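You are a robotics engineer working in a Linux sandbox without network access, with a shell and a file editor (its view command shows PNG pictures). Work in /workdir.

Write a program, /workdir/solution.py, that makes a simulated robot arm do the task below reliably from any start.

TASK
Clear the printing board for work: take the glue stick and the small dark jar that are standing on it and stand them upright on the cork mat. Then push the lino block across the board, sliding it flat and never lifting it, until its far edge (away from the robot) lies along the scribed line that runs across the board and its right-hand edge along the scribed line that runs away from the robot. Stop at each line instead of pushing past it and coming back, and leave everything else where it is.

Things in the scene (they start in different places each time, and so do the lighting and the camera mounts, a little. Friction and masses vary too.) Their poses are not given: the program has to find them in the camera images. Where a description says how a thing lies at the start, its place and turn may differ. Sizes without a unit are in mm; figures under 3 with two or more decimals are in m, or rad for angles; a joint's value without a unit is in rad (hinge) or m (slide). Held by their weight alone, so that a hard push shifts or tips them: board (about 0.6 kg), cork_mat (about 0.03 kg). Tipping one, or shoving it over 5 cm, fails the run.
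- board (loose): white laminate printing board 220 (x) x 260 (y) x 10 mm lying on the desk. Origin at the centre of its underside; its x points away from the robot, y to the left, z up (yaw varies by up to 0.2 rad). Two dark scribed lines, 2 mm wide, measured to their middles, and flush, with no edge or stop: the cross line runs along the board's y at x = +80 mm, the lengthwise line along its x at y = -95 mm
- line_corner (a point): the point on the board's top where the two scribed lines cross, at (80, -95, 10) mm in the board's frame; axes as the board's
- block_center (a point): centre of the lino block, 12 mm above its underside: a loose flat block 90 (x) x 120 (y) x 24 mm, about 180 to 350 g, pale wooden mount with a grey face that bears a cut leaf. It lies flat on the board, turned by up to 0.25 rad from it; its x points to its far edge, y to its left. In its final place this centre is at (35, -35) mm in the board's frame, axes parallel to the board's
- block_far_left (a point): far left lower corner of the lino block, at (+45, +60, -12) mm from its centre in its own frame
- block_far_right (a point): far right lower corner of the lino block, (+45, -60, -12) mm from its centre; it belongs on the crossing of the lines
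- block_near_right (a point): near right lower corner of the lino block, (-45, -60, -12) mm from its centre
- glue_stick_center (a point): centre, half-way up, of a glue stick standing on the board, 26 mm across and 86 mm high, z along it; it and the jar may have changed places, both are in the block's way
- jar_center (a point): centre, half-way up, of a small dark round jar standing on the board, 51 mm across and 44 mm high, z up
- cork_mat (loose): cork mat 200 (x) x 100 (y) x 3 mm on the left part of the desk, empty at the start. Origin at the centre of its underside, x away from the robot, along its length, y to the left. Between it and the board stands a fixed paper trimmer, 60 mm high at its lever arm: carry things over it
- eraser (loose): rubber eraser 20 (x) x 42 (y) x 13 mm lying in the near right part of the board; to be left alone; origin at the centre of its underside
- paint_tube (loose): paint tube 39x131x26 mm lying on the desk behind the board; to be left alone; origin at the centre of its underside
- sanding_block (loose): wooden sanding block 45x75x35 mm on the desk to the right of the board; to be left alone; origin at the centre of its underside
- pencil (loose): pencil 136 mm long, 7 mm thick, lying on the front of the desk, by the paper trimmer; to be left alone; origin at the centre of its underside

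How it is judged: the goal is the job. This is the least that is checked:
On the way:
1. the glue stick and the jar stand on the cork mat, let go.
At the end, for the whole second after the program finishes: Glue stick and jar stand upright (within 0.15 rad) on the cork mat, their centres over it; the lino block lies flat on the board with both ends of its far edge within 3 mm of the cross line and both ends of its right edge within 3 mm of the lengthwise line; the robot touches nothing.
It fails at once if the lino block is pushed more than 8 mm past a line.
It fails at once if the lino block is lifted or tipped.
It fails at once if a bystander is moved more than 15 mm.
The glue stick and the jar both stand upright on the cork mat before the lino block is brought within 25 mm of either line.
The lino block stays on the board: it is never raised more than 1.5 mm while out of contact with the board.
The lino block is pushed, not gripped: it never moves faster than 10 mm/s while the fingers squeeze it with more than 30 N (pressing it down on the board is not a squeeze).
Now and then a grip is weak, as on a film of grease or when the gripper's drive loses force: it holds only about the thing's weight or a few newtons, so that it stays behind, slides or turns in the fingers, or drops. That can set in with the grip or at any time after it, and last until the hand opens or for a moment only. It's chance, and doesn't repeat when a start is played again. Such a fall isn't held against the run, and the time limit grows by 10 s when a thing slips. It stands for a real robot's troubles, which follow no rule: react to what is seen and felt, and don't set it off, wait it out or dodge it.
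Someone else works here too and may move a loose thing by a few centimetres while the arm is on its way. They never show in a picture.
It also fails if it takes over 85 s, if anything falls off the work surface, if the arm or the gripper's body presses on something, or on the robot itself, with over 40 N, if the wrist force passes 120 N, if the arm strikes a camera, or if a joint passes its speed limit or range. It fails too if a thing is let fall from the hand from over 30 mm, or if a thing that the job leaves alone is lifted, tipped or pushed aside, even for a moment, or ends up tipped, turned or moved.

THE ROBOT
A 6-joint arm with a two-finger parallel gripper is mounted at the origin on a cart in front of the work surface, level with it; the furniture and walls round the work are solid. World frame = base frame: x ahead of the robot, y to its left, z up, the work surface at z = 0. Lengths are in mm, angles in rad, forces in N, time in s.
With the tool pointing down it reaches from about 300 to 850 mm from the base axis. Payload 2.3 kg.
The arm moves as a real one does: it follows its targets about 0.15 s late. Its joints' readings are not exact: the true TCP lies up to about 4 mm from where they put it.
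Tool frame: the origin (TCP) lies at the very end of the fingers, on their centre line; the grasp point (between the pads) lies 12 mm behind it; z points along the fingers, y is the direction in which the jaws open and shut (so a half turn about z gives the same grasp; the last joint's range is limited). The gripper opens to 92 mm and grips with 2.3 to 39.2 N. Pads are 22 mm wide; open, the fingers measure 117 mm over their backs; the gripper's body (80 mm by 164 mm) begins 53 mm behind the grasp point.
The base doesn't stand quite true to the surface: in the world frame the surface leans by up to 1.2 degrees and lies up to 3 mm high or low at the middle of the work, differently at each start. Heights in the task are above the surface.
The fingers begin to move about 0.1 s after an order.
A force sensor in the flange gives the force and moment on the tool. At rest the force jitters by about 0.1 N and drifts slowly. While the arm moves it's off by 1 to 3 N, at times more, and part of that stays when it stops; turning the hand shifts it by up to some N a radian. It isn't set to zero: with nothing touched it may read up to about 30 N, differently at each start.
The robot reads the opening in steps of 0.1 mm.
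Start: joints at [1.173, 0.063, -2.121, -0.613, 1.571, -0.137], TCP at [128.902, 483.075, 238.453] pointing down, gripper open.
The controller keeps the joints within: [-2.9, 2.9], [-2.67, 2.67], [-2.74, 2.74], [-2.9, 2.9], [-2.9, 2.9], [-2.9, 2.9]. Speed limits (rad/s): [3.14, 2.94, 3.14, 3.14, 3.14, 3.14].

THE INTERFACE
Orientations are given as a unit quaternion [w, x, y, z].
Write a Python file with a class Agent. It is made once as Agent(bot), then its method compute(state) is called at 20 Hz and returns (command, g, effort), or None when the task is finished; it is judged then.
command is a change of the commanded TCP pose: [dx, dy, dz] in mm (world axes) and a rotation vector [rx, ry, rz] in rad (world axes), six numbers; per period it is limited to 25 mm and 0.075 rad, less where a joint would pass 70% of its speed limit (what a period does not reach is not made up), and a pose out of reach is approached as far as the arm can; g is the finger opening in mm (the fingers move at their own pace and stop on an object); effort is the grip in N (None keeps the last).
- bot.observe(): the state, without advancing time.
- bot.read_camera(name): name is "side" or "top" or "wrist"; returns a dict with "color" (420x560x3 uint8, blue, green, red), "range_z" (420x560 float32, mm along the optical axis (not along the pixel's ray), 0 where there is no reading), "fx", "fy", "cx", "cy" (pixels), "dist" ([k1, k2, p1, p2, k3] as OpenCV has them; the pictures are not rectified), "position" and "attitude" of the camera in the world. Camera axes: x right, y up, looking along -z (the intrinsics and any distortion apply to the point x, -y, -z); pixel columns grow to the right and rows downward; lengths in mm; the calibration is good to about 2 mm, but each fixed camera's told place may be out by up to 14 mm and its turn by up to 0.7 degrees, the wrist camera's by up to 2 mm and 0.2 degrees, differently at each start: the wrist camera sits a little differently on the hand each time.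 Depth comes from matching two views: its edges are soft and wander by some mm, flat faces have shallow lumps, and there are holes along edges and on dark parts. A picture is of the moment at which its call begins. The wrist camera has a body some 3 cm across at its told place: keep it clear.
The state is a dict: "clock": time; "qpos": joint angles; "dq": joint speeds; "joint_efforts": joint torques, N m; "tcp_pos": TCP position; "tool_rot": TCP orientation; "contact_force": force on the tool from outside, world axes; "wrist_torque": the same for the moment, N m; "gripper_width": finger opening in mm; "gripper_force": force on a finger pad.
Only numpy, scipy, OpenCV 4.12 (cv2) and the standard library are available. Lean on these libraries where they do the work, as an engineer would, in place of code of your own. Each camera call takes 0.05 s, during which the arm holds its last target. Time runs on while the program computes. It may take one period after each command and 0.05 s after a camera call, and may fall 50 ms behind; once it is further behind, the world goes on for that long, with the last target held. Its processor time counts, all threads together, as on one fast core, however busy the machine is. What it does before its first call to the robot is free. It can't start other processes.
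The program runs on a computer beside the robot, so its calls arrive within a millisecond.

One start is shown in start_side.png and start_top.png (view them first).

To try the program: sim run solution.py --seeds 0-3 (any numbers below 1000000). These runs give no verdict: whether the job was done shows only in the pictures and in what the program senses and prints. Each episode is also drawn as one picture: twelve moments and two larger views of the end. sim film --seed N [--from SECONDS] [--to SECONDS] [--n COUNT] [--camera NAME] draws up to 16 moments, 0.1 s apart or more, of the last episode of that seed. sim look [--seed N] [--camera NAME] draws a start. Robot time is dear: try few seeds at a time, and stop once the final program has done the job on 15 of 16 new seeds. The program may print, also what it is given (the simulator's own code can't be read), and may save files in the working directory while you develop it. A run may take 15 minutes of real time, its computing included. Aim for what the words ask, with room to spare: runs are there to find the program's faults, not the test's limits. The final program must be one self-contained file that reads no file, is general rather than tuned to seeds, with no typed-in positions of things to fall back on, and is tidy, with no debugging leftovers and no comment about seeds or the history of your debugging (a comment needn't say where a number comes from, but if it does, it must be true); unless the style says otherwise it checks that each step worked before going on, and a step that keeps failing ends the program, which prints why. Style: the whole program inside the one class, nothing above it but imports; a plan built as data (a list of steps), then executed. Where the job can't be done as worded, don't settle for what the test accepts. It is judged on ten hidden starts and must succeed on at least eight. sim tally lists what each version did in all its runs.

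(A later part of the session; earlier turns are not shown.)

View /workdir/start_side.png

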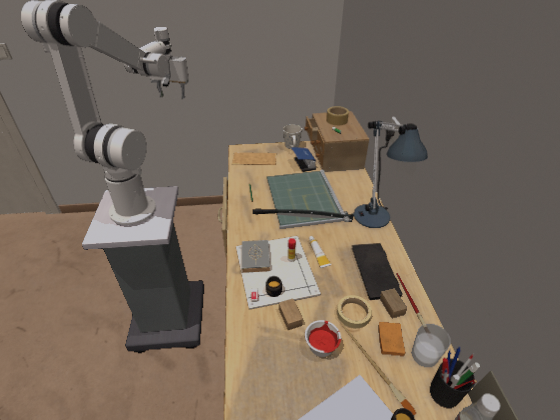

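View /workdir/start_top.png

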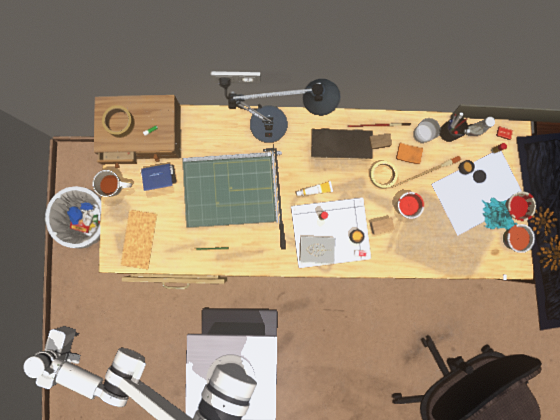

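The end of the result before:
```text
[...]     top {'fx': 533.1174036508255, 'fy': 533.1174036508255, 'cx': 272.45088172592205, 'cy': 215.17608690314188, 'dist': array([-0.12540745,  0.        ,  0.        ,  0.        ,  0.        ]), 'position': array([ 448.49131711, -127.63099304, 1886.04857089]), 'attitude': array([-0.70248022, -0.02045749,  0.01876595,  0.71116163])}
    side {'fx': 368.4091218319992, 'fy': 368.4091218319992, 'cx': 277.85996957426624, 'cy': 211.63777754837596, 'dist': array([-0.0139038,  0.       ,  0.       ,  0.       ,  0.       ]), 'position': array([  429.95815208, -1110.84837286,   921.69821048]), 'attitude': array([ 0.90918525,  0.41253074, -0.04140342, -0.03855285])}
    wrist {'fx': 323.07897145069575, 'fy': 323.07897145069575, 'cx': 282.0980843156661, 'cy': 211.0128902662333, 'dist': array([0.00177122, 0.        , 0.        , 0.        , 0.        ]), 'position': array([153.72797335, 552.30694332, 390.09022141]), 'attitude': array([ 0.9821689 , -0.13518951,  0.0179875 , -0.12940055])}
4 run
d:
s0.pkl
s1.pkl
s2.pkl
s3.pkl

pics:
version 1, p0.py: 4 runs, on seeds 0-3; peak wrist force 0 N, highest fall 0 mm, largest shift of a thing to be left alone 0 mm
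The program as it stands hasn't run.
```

```bash
cd /workdir; cat > lib.py <<'E'
import numpy as np, cv2, pickle
from scipy.spatial.transform import Rotation as R
def rot(q): return R.from_quat([q[1],q[2],q[3],q[0]]).as_matrix()
def K(c): return np.array([[c['fx'],0,c['cx']],[0,c['fy'],c['cy']],[0,0,1]])
def cloud(c):
    u,v=np.meshgrid(np.arange(560.),np.arange(420.))
    n=cv2.undistortPoints(np.dstack([u,v]).reshape(-1,1,2),K(c),c['dist']).reshape(420,560,2)
    z=c['range_z']
    p=np.dstack([n[...,0]*z,-n[...,1]*z,-z])@rot(c['attitude']).T+c['position']
    p[z==0]=np.nan
    return p
def proj(c,P):
    p=(P.reshape(-1,3)-c['position'])@rot(c['attitude'])*[1,-1,-1]
    n=p[:,:2]/p[:,2:]; r2=(n**2).sum(1,keepdims=True)
    n=n*(1+c['dist'][0]*r2)
    return (n*[c['fx'],c['fy']]+[c['cx'],c['cy']]).reshape(P.shape[:-1]+(2,))
def ortho(c,x0,x1,y0,y1,z,res,img=None):
    X,Y=np.meshgrid(np.arange(x1,x0,-res),np.arange(y1,y0,-res),indexing='ij')
    uv=proj(c,np.dstack([X,Y,X*0+z]).astype(float)).astype(np.float32)
    return cv2.remap(c['color'] if img is None else img,uv[...,0],uv[...,1],cv2.INTER_LINEAR)
def hm(z,a=-10,b=90):
    im=cv2.applyColorMap(np.clip((np.nan_to_num(z)-a)/(b-a)*255,0,255).astype(np.uint8),cv2.COLORMAP_TURBO); im[np.isnan(z)]=0; return im
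E
cat > v.py <<'E'
from lib import *
rows=[]
for k in range(4):
    d=pickle.load(open(f'd/s{k}.pkl','rb'));c=d['top']
    rows.append(np.hstack([ortho(c,250,850,-650,550,5,1.5),ortho(c,250,850,-650,550,5,1.5,hm(cloud(c)[...,2],-30,90))]))
cv2.imwrite('a.png',np.vstack(rows))
w=d['wrist'];cv2.imwrite('b.png',np.hstack([w['color'],hm(cloud(w)[...,2])]))
Rt=rot(d['st']['tool_rot']);print(Rt,Rt.T@(w['position']-d['st']['tcp_pos']),Rt.T@rot(w['attitude']))
E
python3 v.py
```

View /workdir/a.png

View /workdir/b.png

```text
[[ 2.57848849e-01  9.66185125e-01 -5.25360383e-04]
 [ 9.66184324e-01 -2.57849319e-01 -1.25740752e-03]
 [-1.35035226e-03 -1.83373884e-04 -9.99999071e-01]] [  73.33570482    6.14195222 -151.8837077 ] [[-1.23191298e-03  9.63024673e-01  2.69410396e-01]
 [ 9.99999212e-01  1.12149436e-03  5.63769147e-04]
 [ 2.40781360e-04  2.69410879e-01 -9.63025296e-01]]
```

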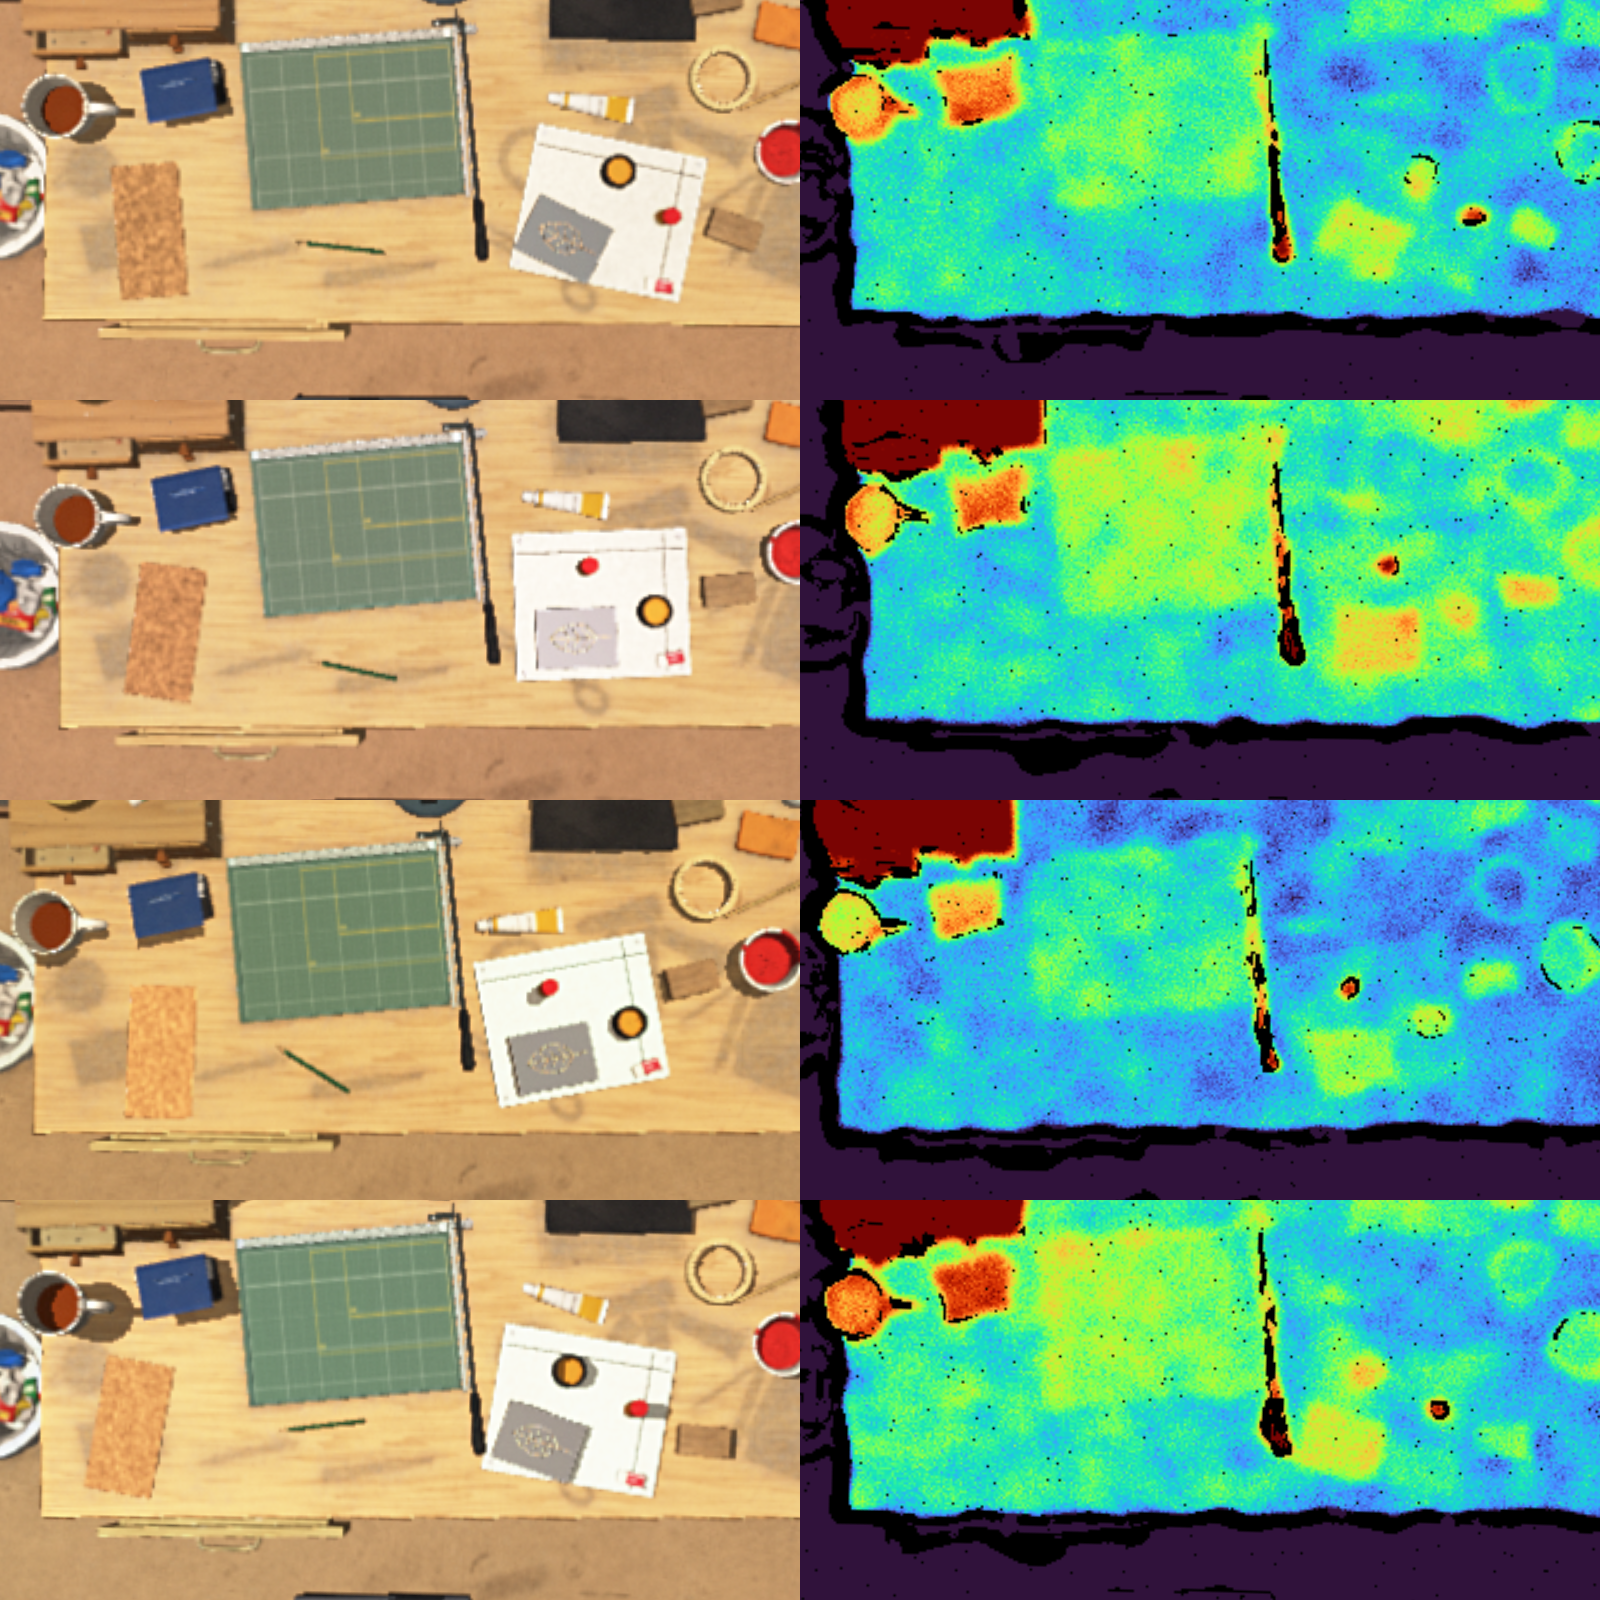

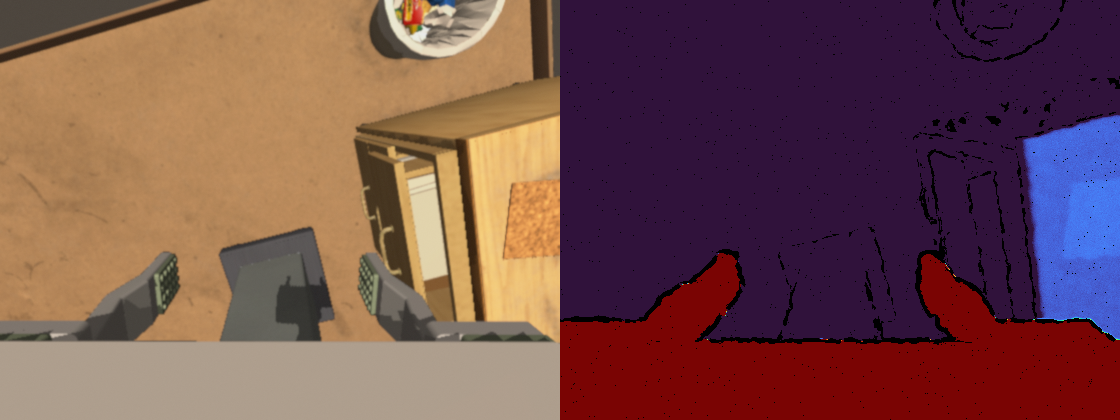

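```bash
cd /workdir; cat > p1.py <<'E'
import numpy as np, pickle, time, os
from scipy.spatial.transform import Rotation as R
class Agent:
    def __init__(s,bot):
        s.bot=bot; s.g=92; s.gen=s.run(); s.p=None; s.out=[]; s.log=[]
    def compute(s,st):
        s.st=st; s.log.append((st,None if s.p is None else s.p.copy()))
        if s.p is None:
            s.p=st['tcp_pos'].copy(); q=st['tool_rot']; s.R=R.from_quat([*q[1:],q[0]])
        return next(s.gen,None)
    def move(s,p,yaw,T):
        p0=s.p.copy();R0=s.R;R1=R.from_euler('xz',[np.pi,yaw]);rv=(R1*R0.inv()).as_rotvec();n=int(T*20);a=0
        for i in range(1,n+1):
            u=i/n;b=u**3*(10-15*u+6*u*u);d=(np.array(p)-p0)*(b-a);s.p=s.p+d
            yield np.r_[d,rv*(b-a)],s.g,None
            a=b
        s.R=R1
        for i in range(10): yield np.zeros(6),s.g,None
        print(s.st['tcp_pos']-s.p,s.st['contact_force'],s.st['qpos'],s.st['gripper_width'])
        s.out.append((s.bot.read_camera('wrist'),s.st))
    def run(s):
        yield from s.move([450,330,200],0,1.8)
        yield from s.move([470,-260,200],0,2)
        s.g=50
        yield from s.move([500,-260,140],0,1)
        s.g=0
        yield from s.move([520,-230,140],-1.57,2)
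        s.out.append((s.bot.read_camera('side'),s.st))
        k=len([f for f in os.listdir('/workdir/d') if f.startswith('w')])
        pickle.dump((s.out,s.log),open(f'/workdir/d/w{k}.pkl','wb'))
E
sim run p1.py --seeds 2-3; cat > v.py <<'E'
from lib import *
rows=[]
for k in range(2):
    o,l=pickle.load(open(f'd/w{k}.pkl','rb'))
    rows.append(np.hstack([c['color'] for c,s in o[:4]]))
    rows.append(np.hstack([hm(cloud(c)[...,2],-10,60) for c,s in o[:4]]))
cv2.imwrite('a.png',np.vstack(rows))
cv2.imwrite('b.png',cv2.resize(o[2][0]['color'],None,fx=3,fy=3,interpolation=cv2.INTER_NEAREST))
d=pickle.load(open('d/s0.pkl','rb'));P=cloud(d['top']).reshape(-1,3);P=P[(P[:,2]>130)&(P[:,0]>350)&(abs(P[:,1])<600)]
for y in range(-600,600,100):
    q=P[(P[:,1]>y)&(P[:,1]<y+100)]
    if len(q):print(y,q[np.argmin(q[:,0])])
E
python3 v.py
```

View /workdir/a.png

View /workdir/b.png

```text
seed 2: ran (10.35 s)
  peaks (forces smoothed over 0.04 s; joint_speed as a share of its limit): {'wrist_N': 0.62, 'joint_speed': 0.48}
  printed:
    [-0.08323206  0.36995169  0.61048973] [ -2.46479329  -3.53660017 -11.06418108] [ 0.51099233  0.27873996 -2.00380253 -0.71326935  1.57007049  0.51058797] 91.80000000000001
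    [-0.43317977 16.05615693  0.53503077] [ -1.19220026  -3.06466606 -10.92035609] [-0.60879941  0.21147669 -2.09621539 -0.73818844  1.57134675 -0.60937728] 91.80000000000001
    [-0.34866682 15.59413275  1.11114125] [ -2.34396008  -3.65417437 -11.05820629] [-0.57825431  0.40657431 -2.07628888 -0.91440175  1.5713442  -0.57815734] 50.0
    [-0.41441131 15.68190025  0.47834222] [ -3.11882456  -2.55710585 -11.51521027] [-0.51260122  0.41923771 -2.05556296 -0.90467098  1.56969329  1.05748532] 0.5
seed 3: ran (10.35 s)
  peaks (forces smoothed over 0.04 s; joint_speed as a share of its limit): {'wrist_N': 0.61, 'joint_speed': 0.48}; upsets: ['cork_mat was moved 25 mm at 2.9 s']
  printed:
    [-0.07841478  0.33990771  0.37669171] [ 3.55383409 -1.76372415 -0.26063228] [ 0.51084451  0.27918593 -2.00379491 -0.71331596  1.57031196  0.51044488] 91.80000000000001
    [-0.44574258 16.03939139  0.27209001] [ 3.12333163 -0.82714231  0.47855497] [-0.60872269  0.21207462 -2.09613006 -0.73824821  1.57106965 -0.60931017] 91.80000000000001
    [-0.35917977 15.58653726  0.86429332] [ 3.87063125 -0.92892189  0.42009012] [-0.57818162  0.4071378  -2.07608373 -0.91431077  1.57110769 -0.57810962] 50.0
    [-0.43374367 15.65132953  0.22582232] [ 1.68850821 -2.00737415 -0.10014504] [-0.51286402  0.41979287 -2.05564791 -0.9051067   1.57019364  1.05722386] 0.5
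seed 2 drawn, picture: /workdir/pics/film_6_2.png
seed 3 drawn, picture: /workdir/pics/film_6_3.png
2 run
-600 [ 984.38021133 -501.18506767  147.94562662]
-500 [ 981.35265639 -436.33592672  308.66076914]
-400 [ 873.20179913 -302.05201424  379.82463854]
-300 [ 864.23852976 -250.47921021  380.68730183]
-200 [ 936.55101712 -147.10301533  290.8199717 ]
-100 [898.01068824 -13.95054    334.40393912]
0 [9.00573664e+02 2.52762654e-01 3.02071069e+02]
100 [940.75708024 197.34862378 131.14943259]
200 [778.50455337 254.85312794 135.33619513]
300 [749.8741831  379.47030909 134.68293428]
400 [774.77316937 445.8982007  131.44064756]
500 [993.73682191 518.14909602 150.88220167]
```

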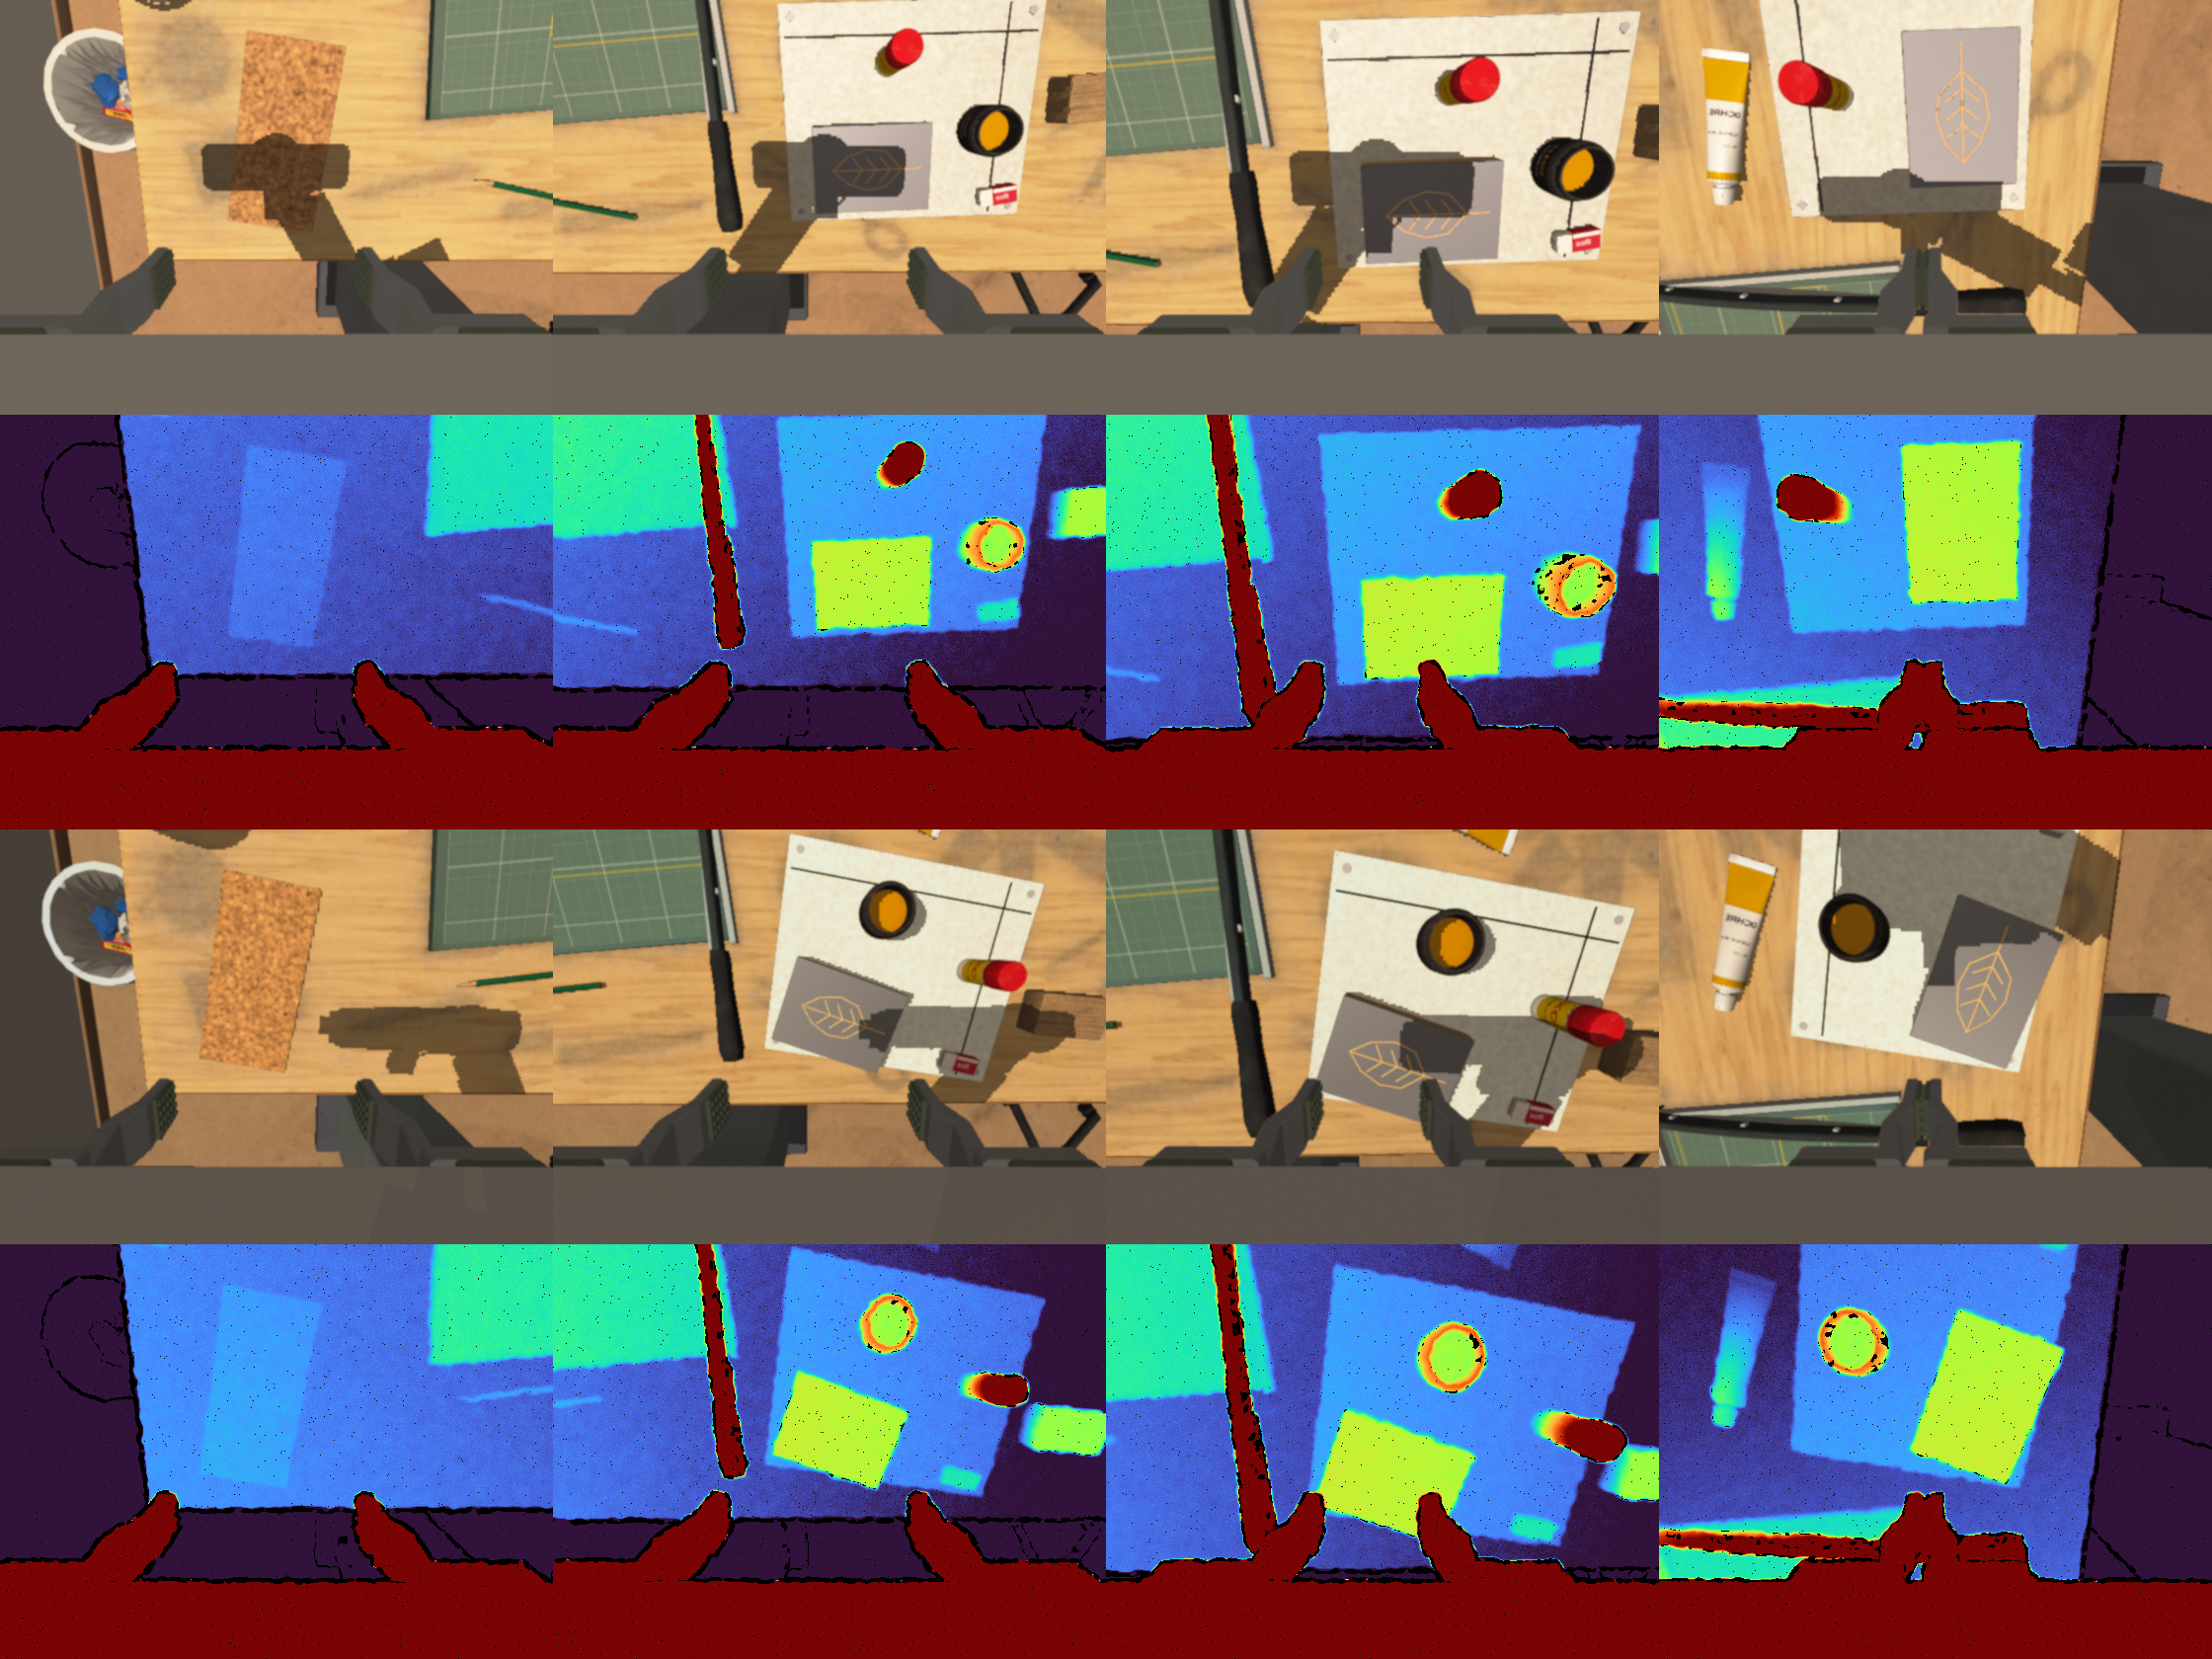

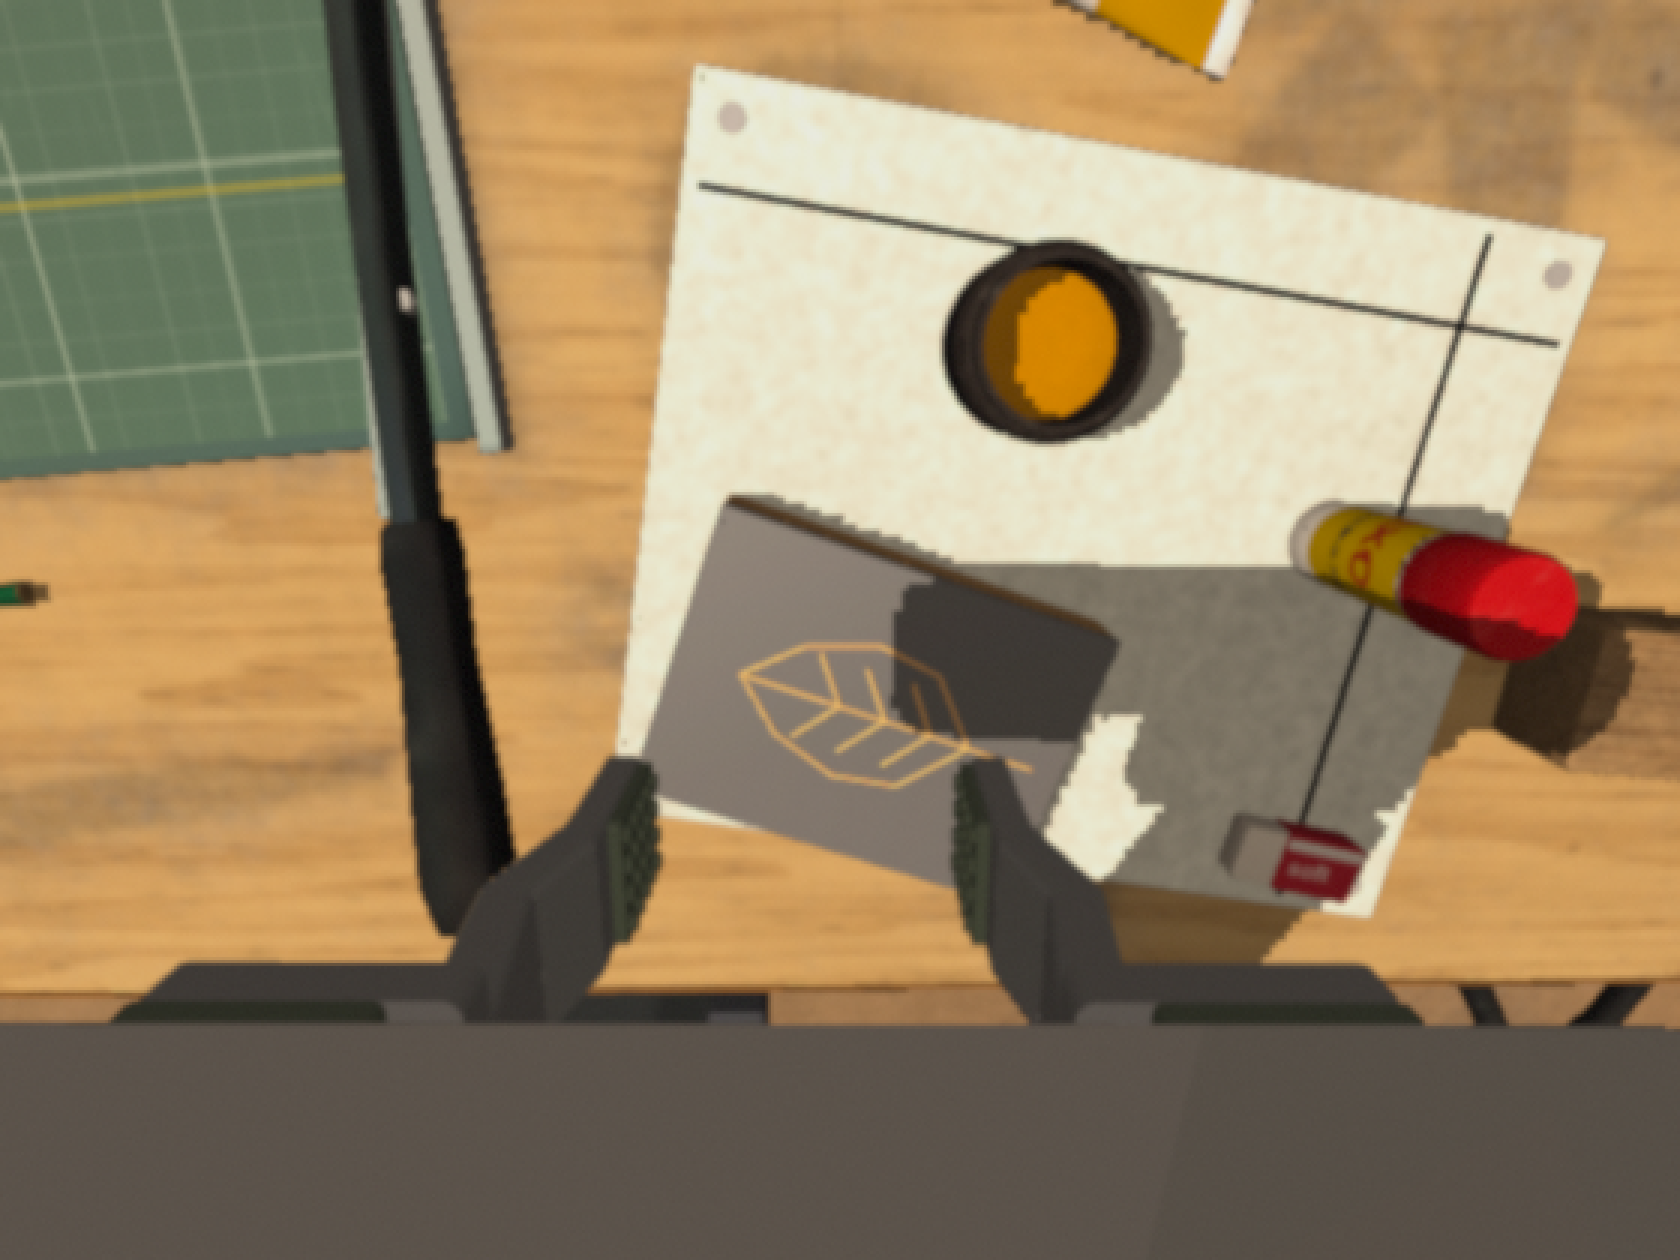

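```bash
cd /workdir; cat > v.py <<'E'
from lib import *
np.set_printoptions(precision=2,suppress=True,linewidth=150)
ims=[]
for k in range(2):
    o,l=pickle.load(open(f'd/w{k}.pkl','rb'))
    c,s=o[2]; P=(cloud(c)-s['tcp_pos'])@rot(s['tool_rot']); P=P[np.isfinite(P[...,0])]; P=P[P[:,2]<10]
    for z in range(2,-60,-4):
        for sg in (1,-1):
            q=P[(abs(P[:,2]-z)<2)&(P[:,1]*sg>0)]
            if len(q)>5: print(z,sg,len(q),np.percentile(q[:,0],[3,50,97]),np.percentile(q[:,1],[3,97]),end=' | ')
        print()
    for c,s in o[1:4]:
        P=cloud(c); m=np.isfinite(P[...,2])&(abs(P[...,2]-9)<5)&(c['color'][...,0]>170)
        for it in range(3):
            q=P[m];pl=np.linalg.lstsq(np.c_[q[:,0]-500,q[:,1]+250,q[:,0]*0+1],q[:,2],rcond=None)[0]
            H=P[...,2]-(pl[0]*(P[...,0]-500)+pl[1]*(P[...,1]+250)+pl[2]); m&=abs(H)<1.5
        print('plane',pl*[1000,1000,1],H[m].std(),'block',np.median(H[abs(H-24)<3]),'desk',np.median(H[abs(H+10)<3]))
        ims.append(hm(np.where(H>12,H-24,H),-3,3))
    print([ (np.round(s['clock'],2),np.round(s['tcp_pos']-p,1),s['contact_force'].round(1)) for s,p in l[30:48:2]])
cv2.imwrite('a.png',np.vstack([np.hstack(ims[:3]),np.hstack(ims[3:])]))
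E
python3 v.py
```

View /workdir/a.png

View /workdir/pics/film_6_3.png

```text
2 1 25 [-35.99   4.54   8.6 ] [ 24.8  117.06] | 2 -1 27 [-27.53   1.14   8.77] [-61.52 -26.96] | 
-2 1 33 [-39.4    1.16   9.94] [ 24.54 128.58] | -2 -1 28 [-20.1    4.19  10.49] [-41.7  -25.89] | 
-6 1 54 [-27.01   9.08  10.92] [24.07 35.86] | -6 -1 69 [-30.27   8.94  11.47] [-39.49 -25.83] | 
-10 1 87 [-20.84  10.18  11.33] [23.97 43.2 ] | -10 -1 113 [-15.31  10.17  11.74] [-35.73 -25.31] | 
-14 1 97 [-15.84   9.73  11.41] [23.7  37.29] | -14 -1 150 [-12.42   8.69  11.6 ] [-37.66 -25.21] | 
-18 1 118 [-19.33   8.84  11.69] [23.56 35.29] | -18 -1 168 [-10.38   8.01  11.54] [-37.22 -25.44] | 
-22 1 178 [-13.85   5.39  11.65] [23.75 35.25] | -22 -1 200 [-10.92   7.22  11.38] [-36.26 -25.78] | 
-26 1 288 [-8.69  3.52 11.83] [24.54 33.02] | -26 -1 330 [-8.58  4.   11.48] [-35.68 -26.54] | 
-30 1 173 [-12.41   8.26  11.87] [26.54 37.25] | -30 -1 207 [-12.18   5.17  11.53] [-42.14 -28.41] | 
-34 1 259 [-7.48  6.   11.44] [26.83 37.19] | -34 -1 291 [-9.14  3.95 11.43] [-38.7  -28.72] | 
-38 1 303 [-7.75  5.05 11.29] [27.75 40.2 ] | -38 -1 392 [-8.19  4.16 11.55] [-42.88 -29.64] | 
-42 1 304 [-7.15  5.3  11.38] [28.99 52.88] | -42 -1 418 [-7.04  4.38 11.72] [-39.52 -30.84] | 
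-46 1 212 [-6.35  9.54 11.59] [29.8  57.56] | -46 -1 275 [-5.76  7.79 11.48] [-68.35 -32.23] | 
-50 1 187 [-3.43 10.78 11.7 ] [29.58 92.04] | -50 -1 196 [-2.42 10.02 11.86] [-73.52 -31.62] | 
-54 1 185 [-0.32 11.01 11.81] [29.12 63.79] | -54 -1 186 [ 0.39 10.73 11.92] [-56.82 -30.97] | 
-58 1 155 [ 2.94 11.08 12.06] [28.81 60.35] | -58 -1 196 [ 3.58 10.89 11.95] [-58.54 -30.58] | 
plane [1.78 7.37 5.28] 0.5807162512400558 block 22.49671193168892 desk -10.52258914743373
plane [1.92 8.63 5.42] 0.5696040826253774 block 22.52425829151914 desk -10.484091362610705
plane [10.15 11.51  4.8 ] 0.5578694257134847 block 22.9647400889599 desk -10.349691898160495
[(np.float64(1.5), array([-23.1,  10.1,   2.3]), array([ 3. , -1.7, -0.7])), (np.float64(1.6), array([-14.9,   6. ,   1.2]), array([ 3.6, -2.8,  1.5])), (np.float64(1.7), array([-7.7,  2.7,  0.4]), array([ 4. , -1.7,  1.1])), (np.float64(1.8), array([-2.8,  0.9,  0.3]), array([ 4. , -2.2, -0. ])), (np.float64(1.9), array([-1. ,  0.4,  0.4]), array([ 3.7, -2. , -0.3])), (np.float64(2.0), array([-0.7,  0.4,  0.6]), array([ 3.8, -2. , -0. ])), (np.float64(2.1), array([-0.5,  0.5,  0.6]), array([ 3.5, -2. , -0.4])), (np.float64(2.2), array([-0.2,  0.4,  0.5]), array([ 3.5, -1.7, -0.5])), (np.float64(2.3), array([-0.1,  0.3,  0.4]), array([ 3.6, -1.8, -0.3]))]
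2 1 22 [-36.85   2.08   7.5 ] [24.82 49.81] | 2 -1 32 [-37.02  -8.69   6.81] [-74.08 -27.77] | 
-2 1 46 [-27.57   0.01   8.81] [24.48 56.89] | -2 -1 48 [-34.83   4.24   8.78] [-58.24 -26.64] | 
-6 1 66 [-25.9    8.07   9.56] [24.05 80.25] | -6 -1 85 [-27.52   6.67   9.7 ] [-55.98 -26.08] | 
-10 1 96 [-20.84   8.47   9.57] [23.85 52.36] | -10 -1 123 [-23.     7.16   9.68] [-44.53 -25.76] | 
-14 1 114 [-14.65   7.93   9.56] [23.87 37.88] | -14 -1 145 [-14.84   6.18   9.37] [-36.92 -25.7 ] | 
-18 1 128 [-13.45   6.41   9.5 ] [23.91 34.77] | -18 -1 152 [-14.73   6.48   9.61] [-37.49 -25.76] | 
-22 1 233 [-12.66   3.19   9.68] [24.02 34.58] | -22 -1 264 [-15.85   1.66   9.58] [-36.15 -26.08] | 
-26 1 229 [-11.66   1.9    9.59] [24.94 36.16] | -26 -1 274 [-9.64  2.46  9.74] [-41.99 -27.  ] | 
-30 1 179 [-11.26   4.62   9.86] [26.55 39.31] | -30 -1 232 [-11.1    3.44   9.93] [-43.41 -28.5 ] | 
-34 1 304 [-11.42   3.35  10.02] [27.24 41.  ] | -34 -1 344 [-9.91  2.28  9.62] [-38.93 -29.18] | 
-38 1 327 [-10.06   3.33   9.61] [28.44 37.77] | -38 -1 337 [-10.03   3.26   9.42] [-42.18 -30.36] | 
-42 1 298 [-9.55  3.61  9.97] [29.71 38.22] | -42 -1 368 [-8.91  2.24  9.77] [-39.14 -31.3 ] | 
-46 1 174 [-7.13  8.43 10.  ] [30.19 65.69] | -46 -1 225 [-7.16  7.1  10.12] [-71.6  -31.69] | 
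-50 1 157 [-4.18  9.16 10.31] [29.56 58.54] | -50 -1 204 [-3.77  8.9  10.02] [-46.27 -31.37] | 
-54 1 169 [-1.14  9.38 10.24] [29.23 57.31] | -54 -1 206 [-2.04  8.99  9.92] [-73.39 -30.84] | 
-58 1 113 [-0.06  9.53 10.63] [28.57 87.41] | -58 -1 177 [ 1.19  9.37 10.23] [-55.15 -28.96] | 
plane [-2.87  4.36  4.85] 0.5188346699129732 block 22.946118905110485 desk -9.265403566088192
plane [-3.06  6.86  4.89] 0.5243594536860552 block 23.11557776947331 desk -9.508471424732514
plane [ 0.41 -6.63  5.08] 0.5489850813542247 block 22.885909250415956 desk -9.9666337031374
[(np.float64(1.5), array([-23.1,  10.1,   2.4]), array([ -1.1,  -4.6, -12.1])), (np.float64(1.6), array([-14.9,   6. ,   1.3]), array([ -1.7,  -2.9, -11.5])), (np.float64(1.7), array([-7.7,  2.7,  0.6]), array([ -2.3,  -4.1, -11.7])), (np.float64(1.8), array([-2.8,  0.9,  0.5]), array([ -2.5,  -4. , -11.3])), (np.float64(1.9), array([-1. ,  0.4,  0.6]), array([ -2.3,  -3.7, -11. ])), (np.float64(2.0), array([-0.6,  0.5,  0.8]), array([ -2.3,  -3.3, -11.6])), (np.float64(2.1), array([-0.5,  0.5,  0.9]), array([ -2.2,  -3.8, -11.4])), (np.float64(2.2), array([-0.2,  0.5,  0.8]), array([ -2.5,  -3.8, -11.2])), (np.float64(2.3), array([-0.1,  0.4,  0.6]), array([ -2.5,  -3.5, -11.1]))]
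```

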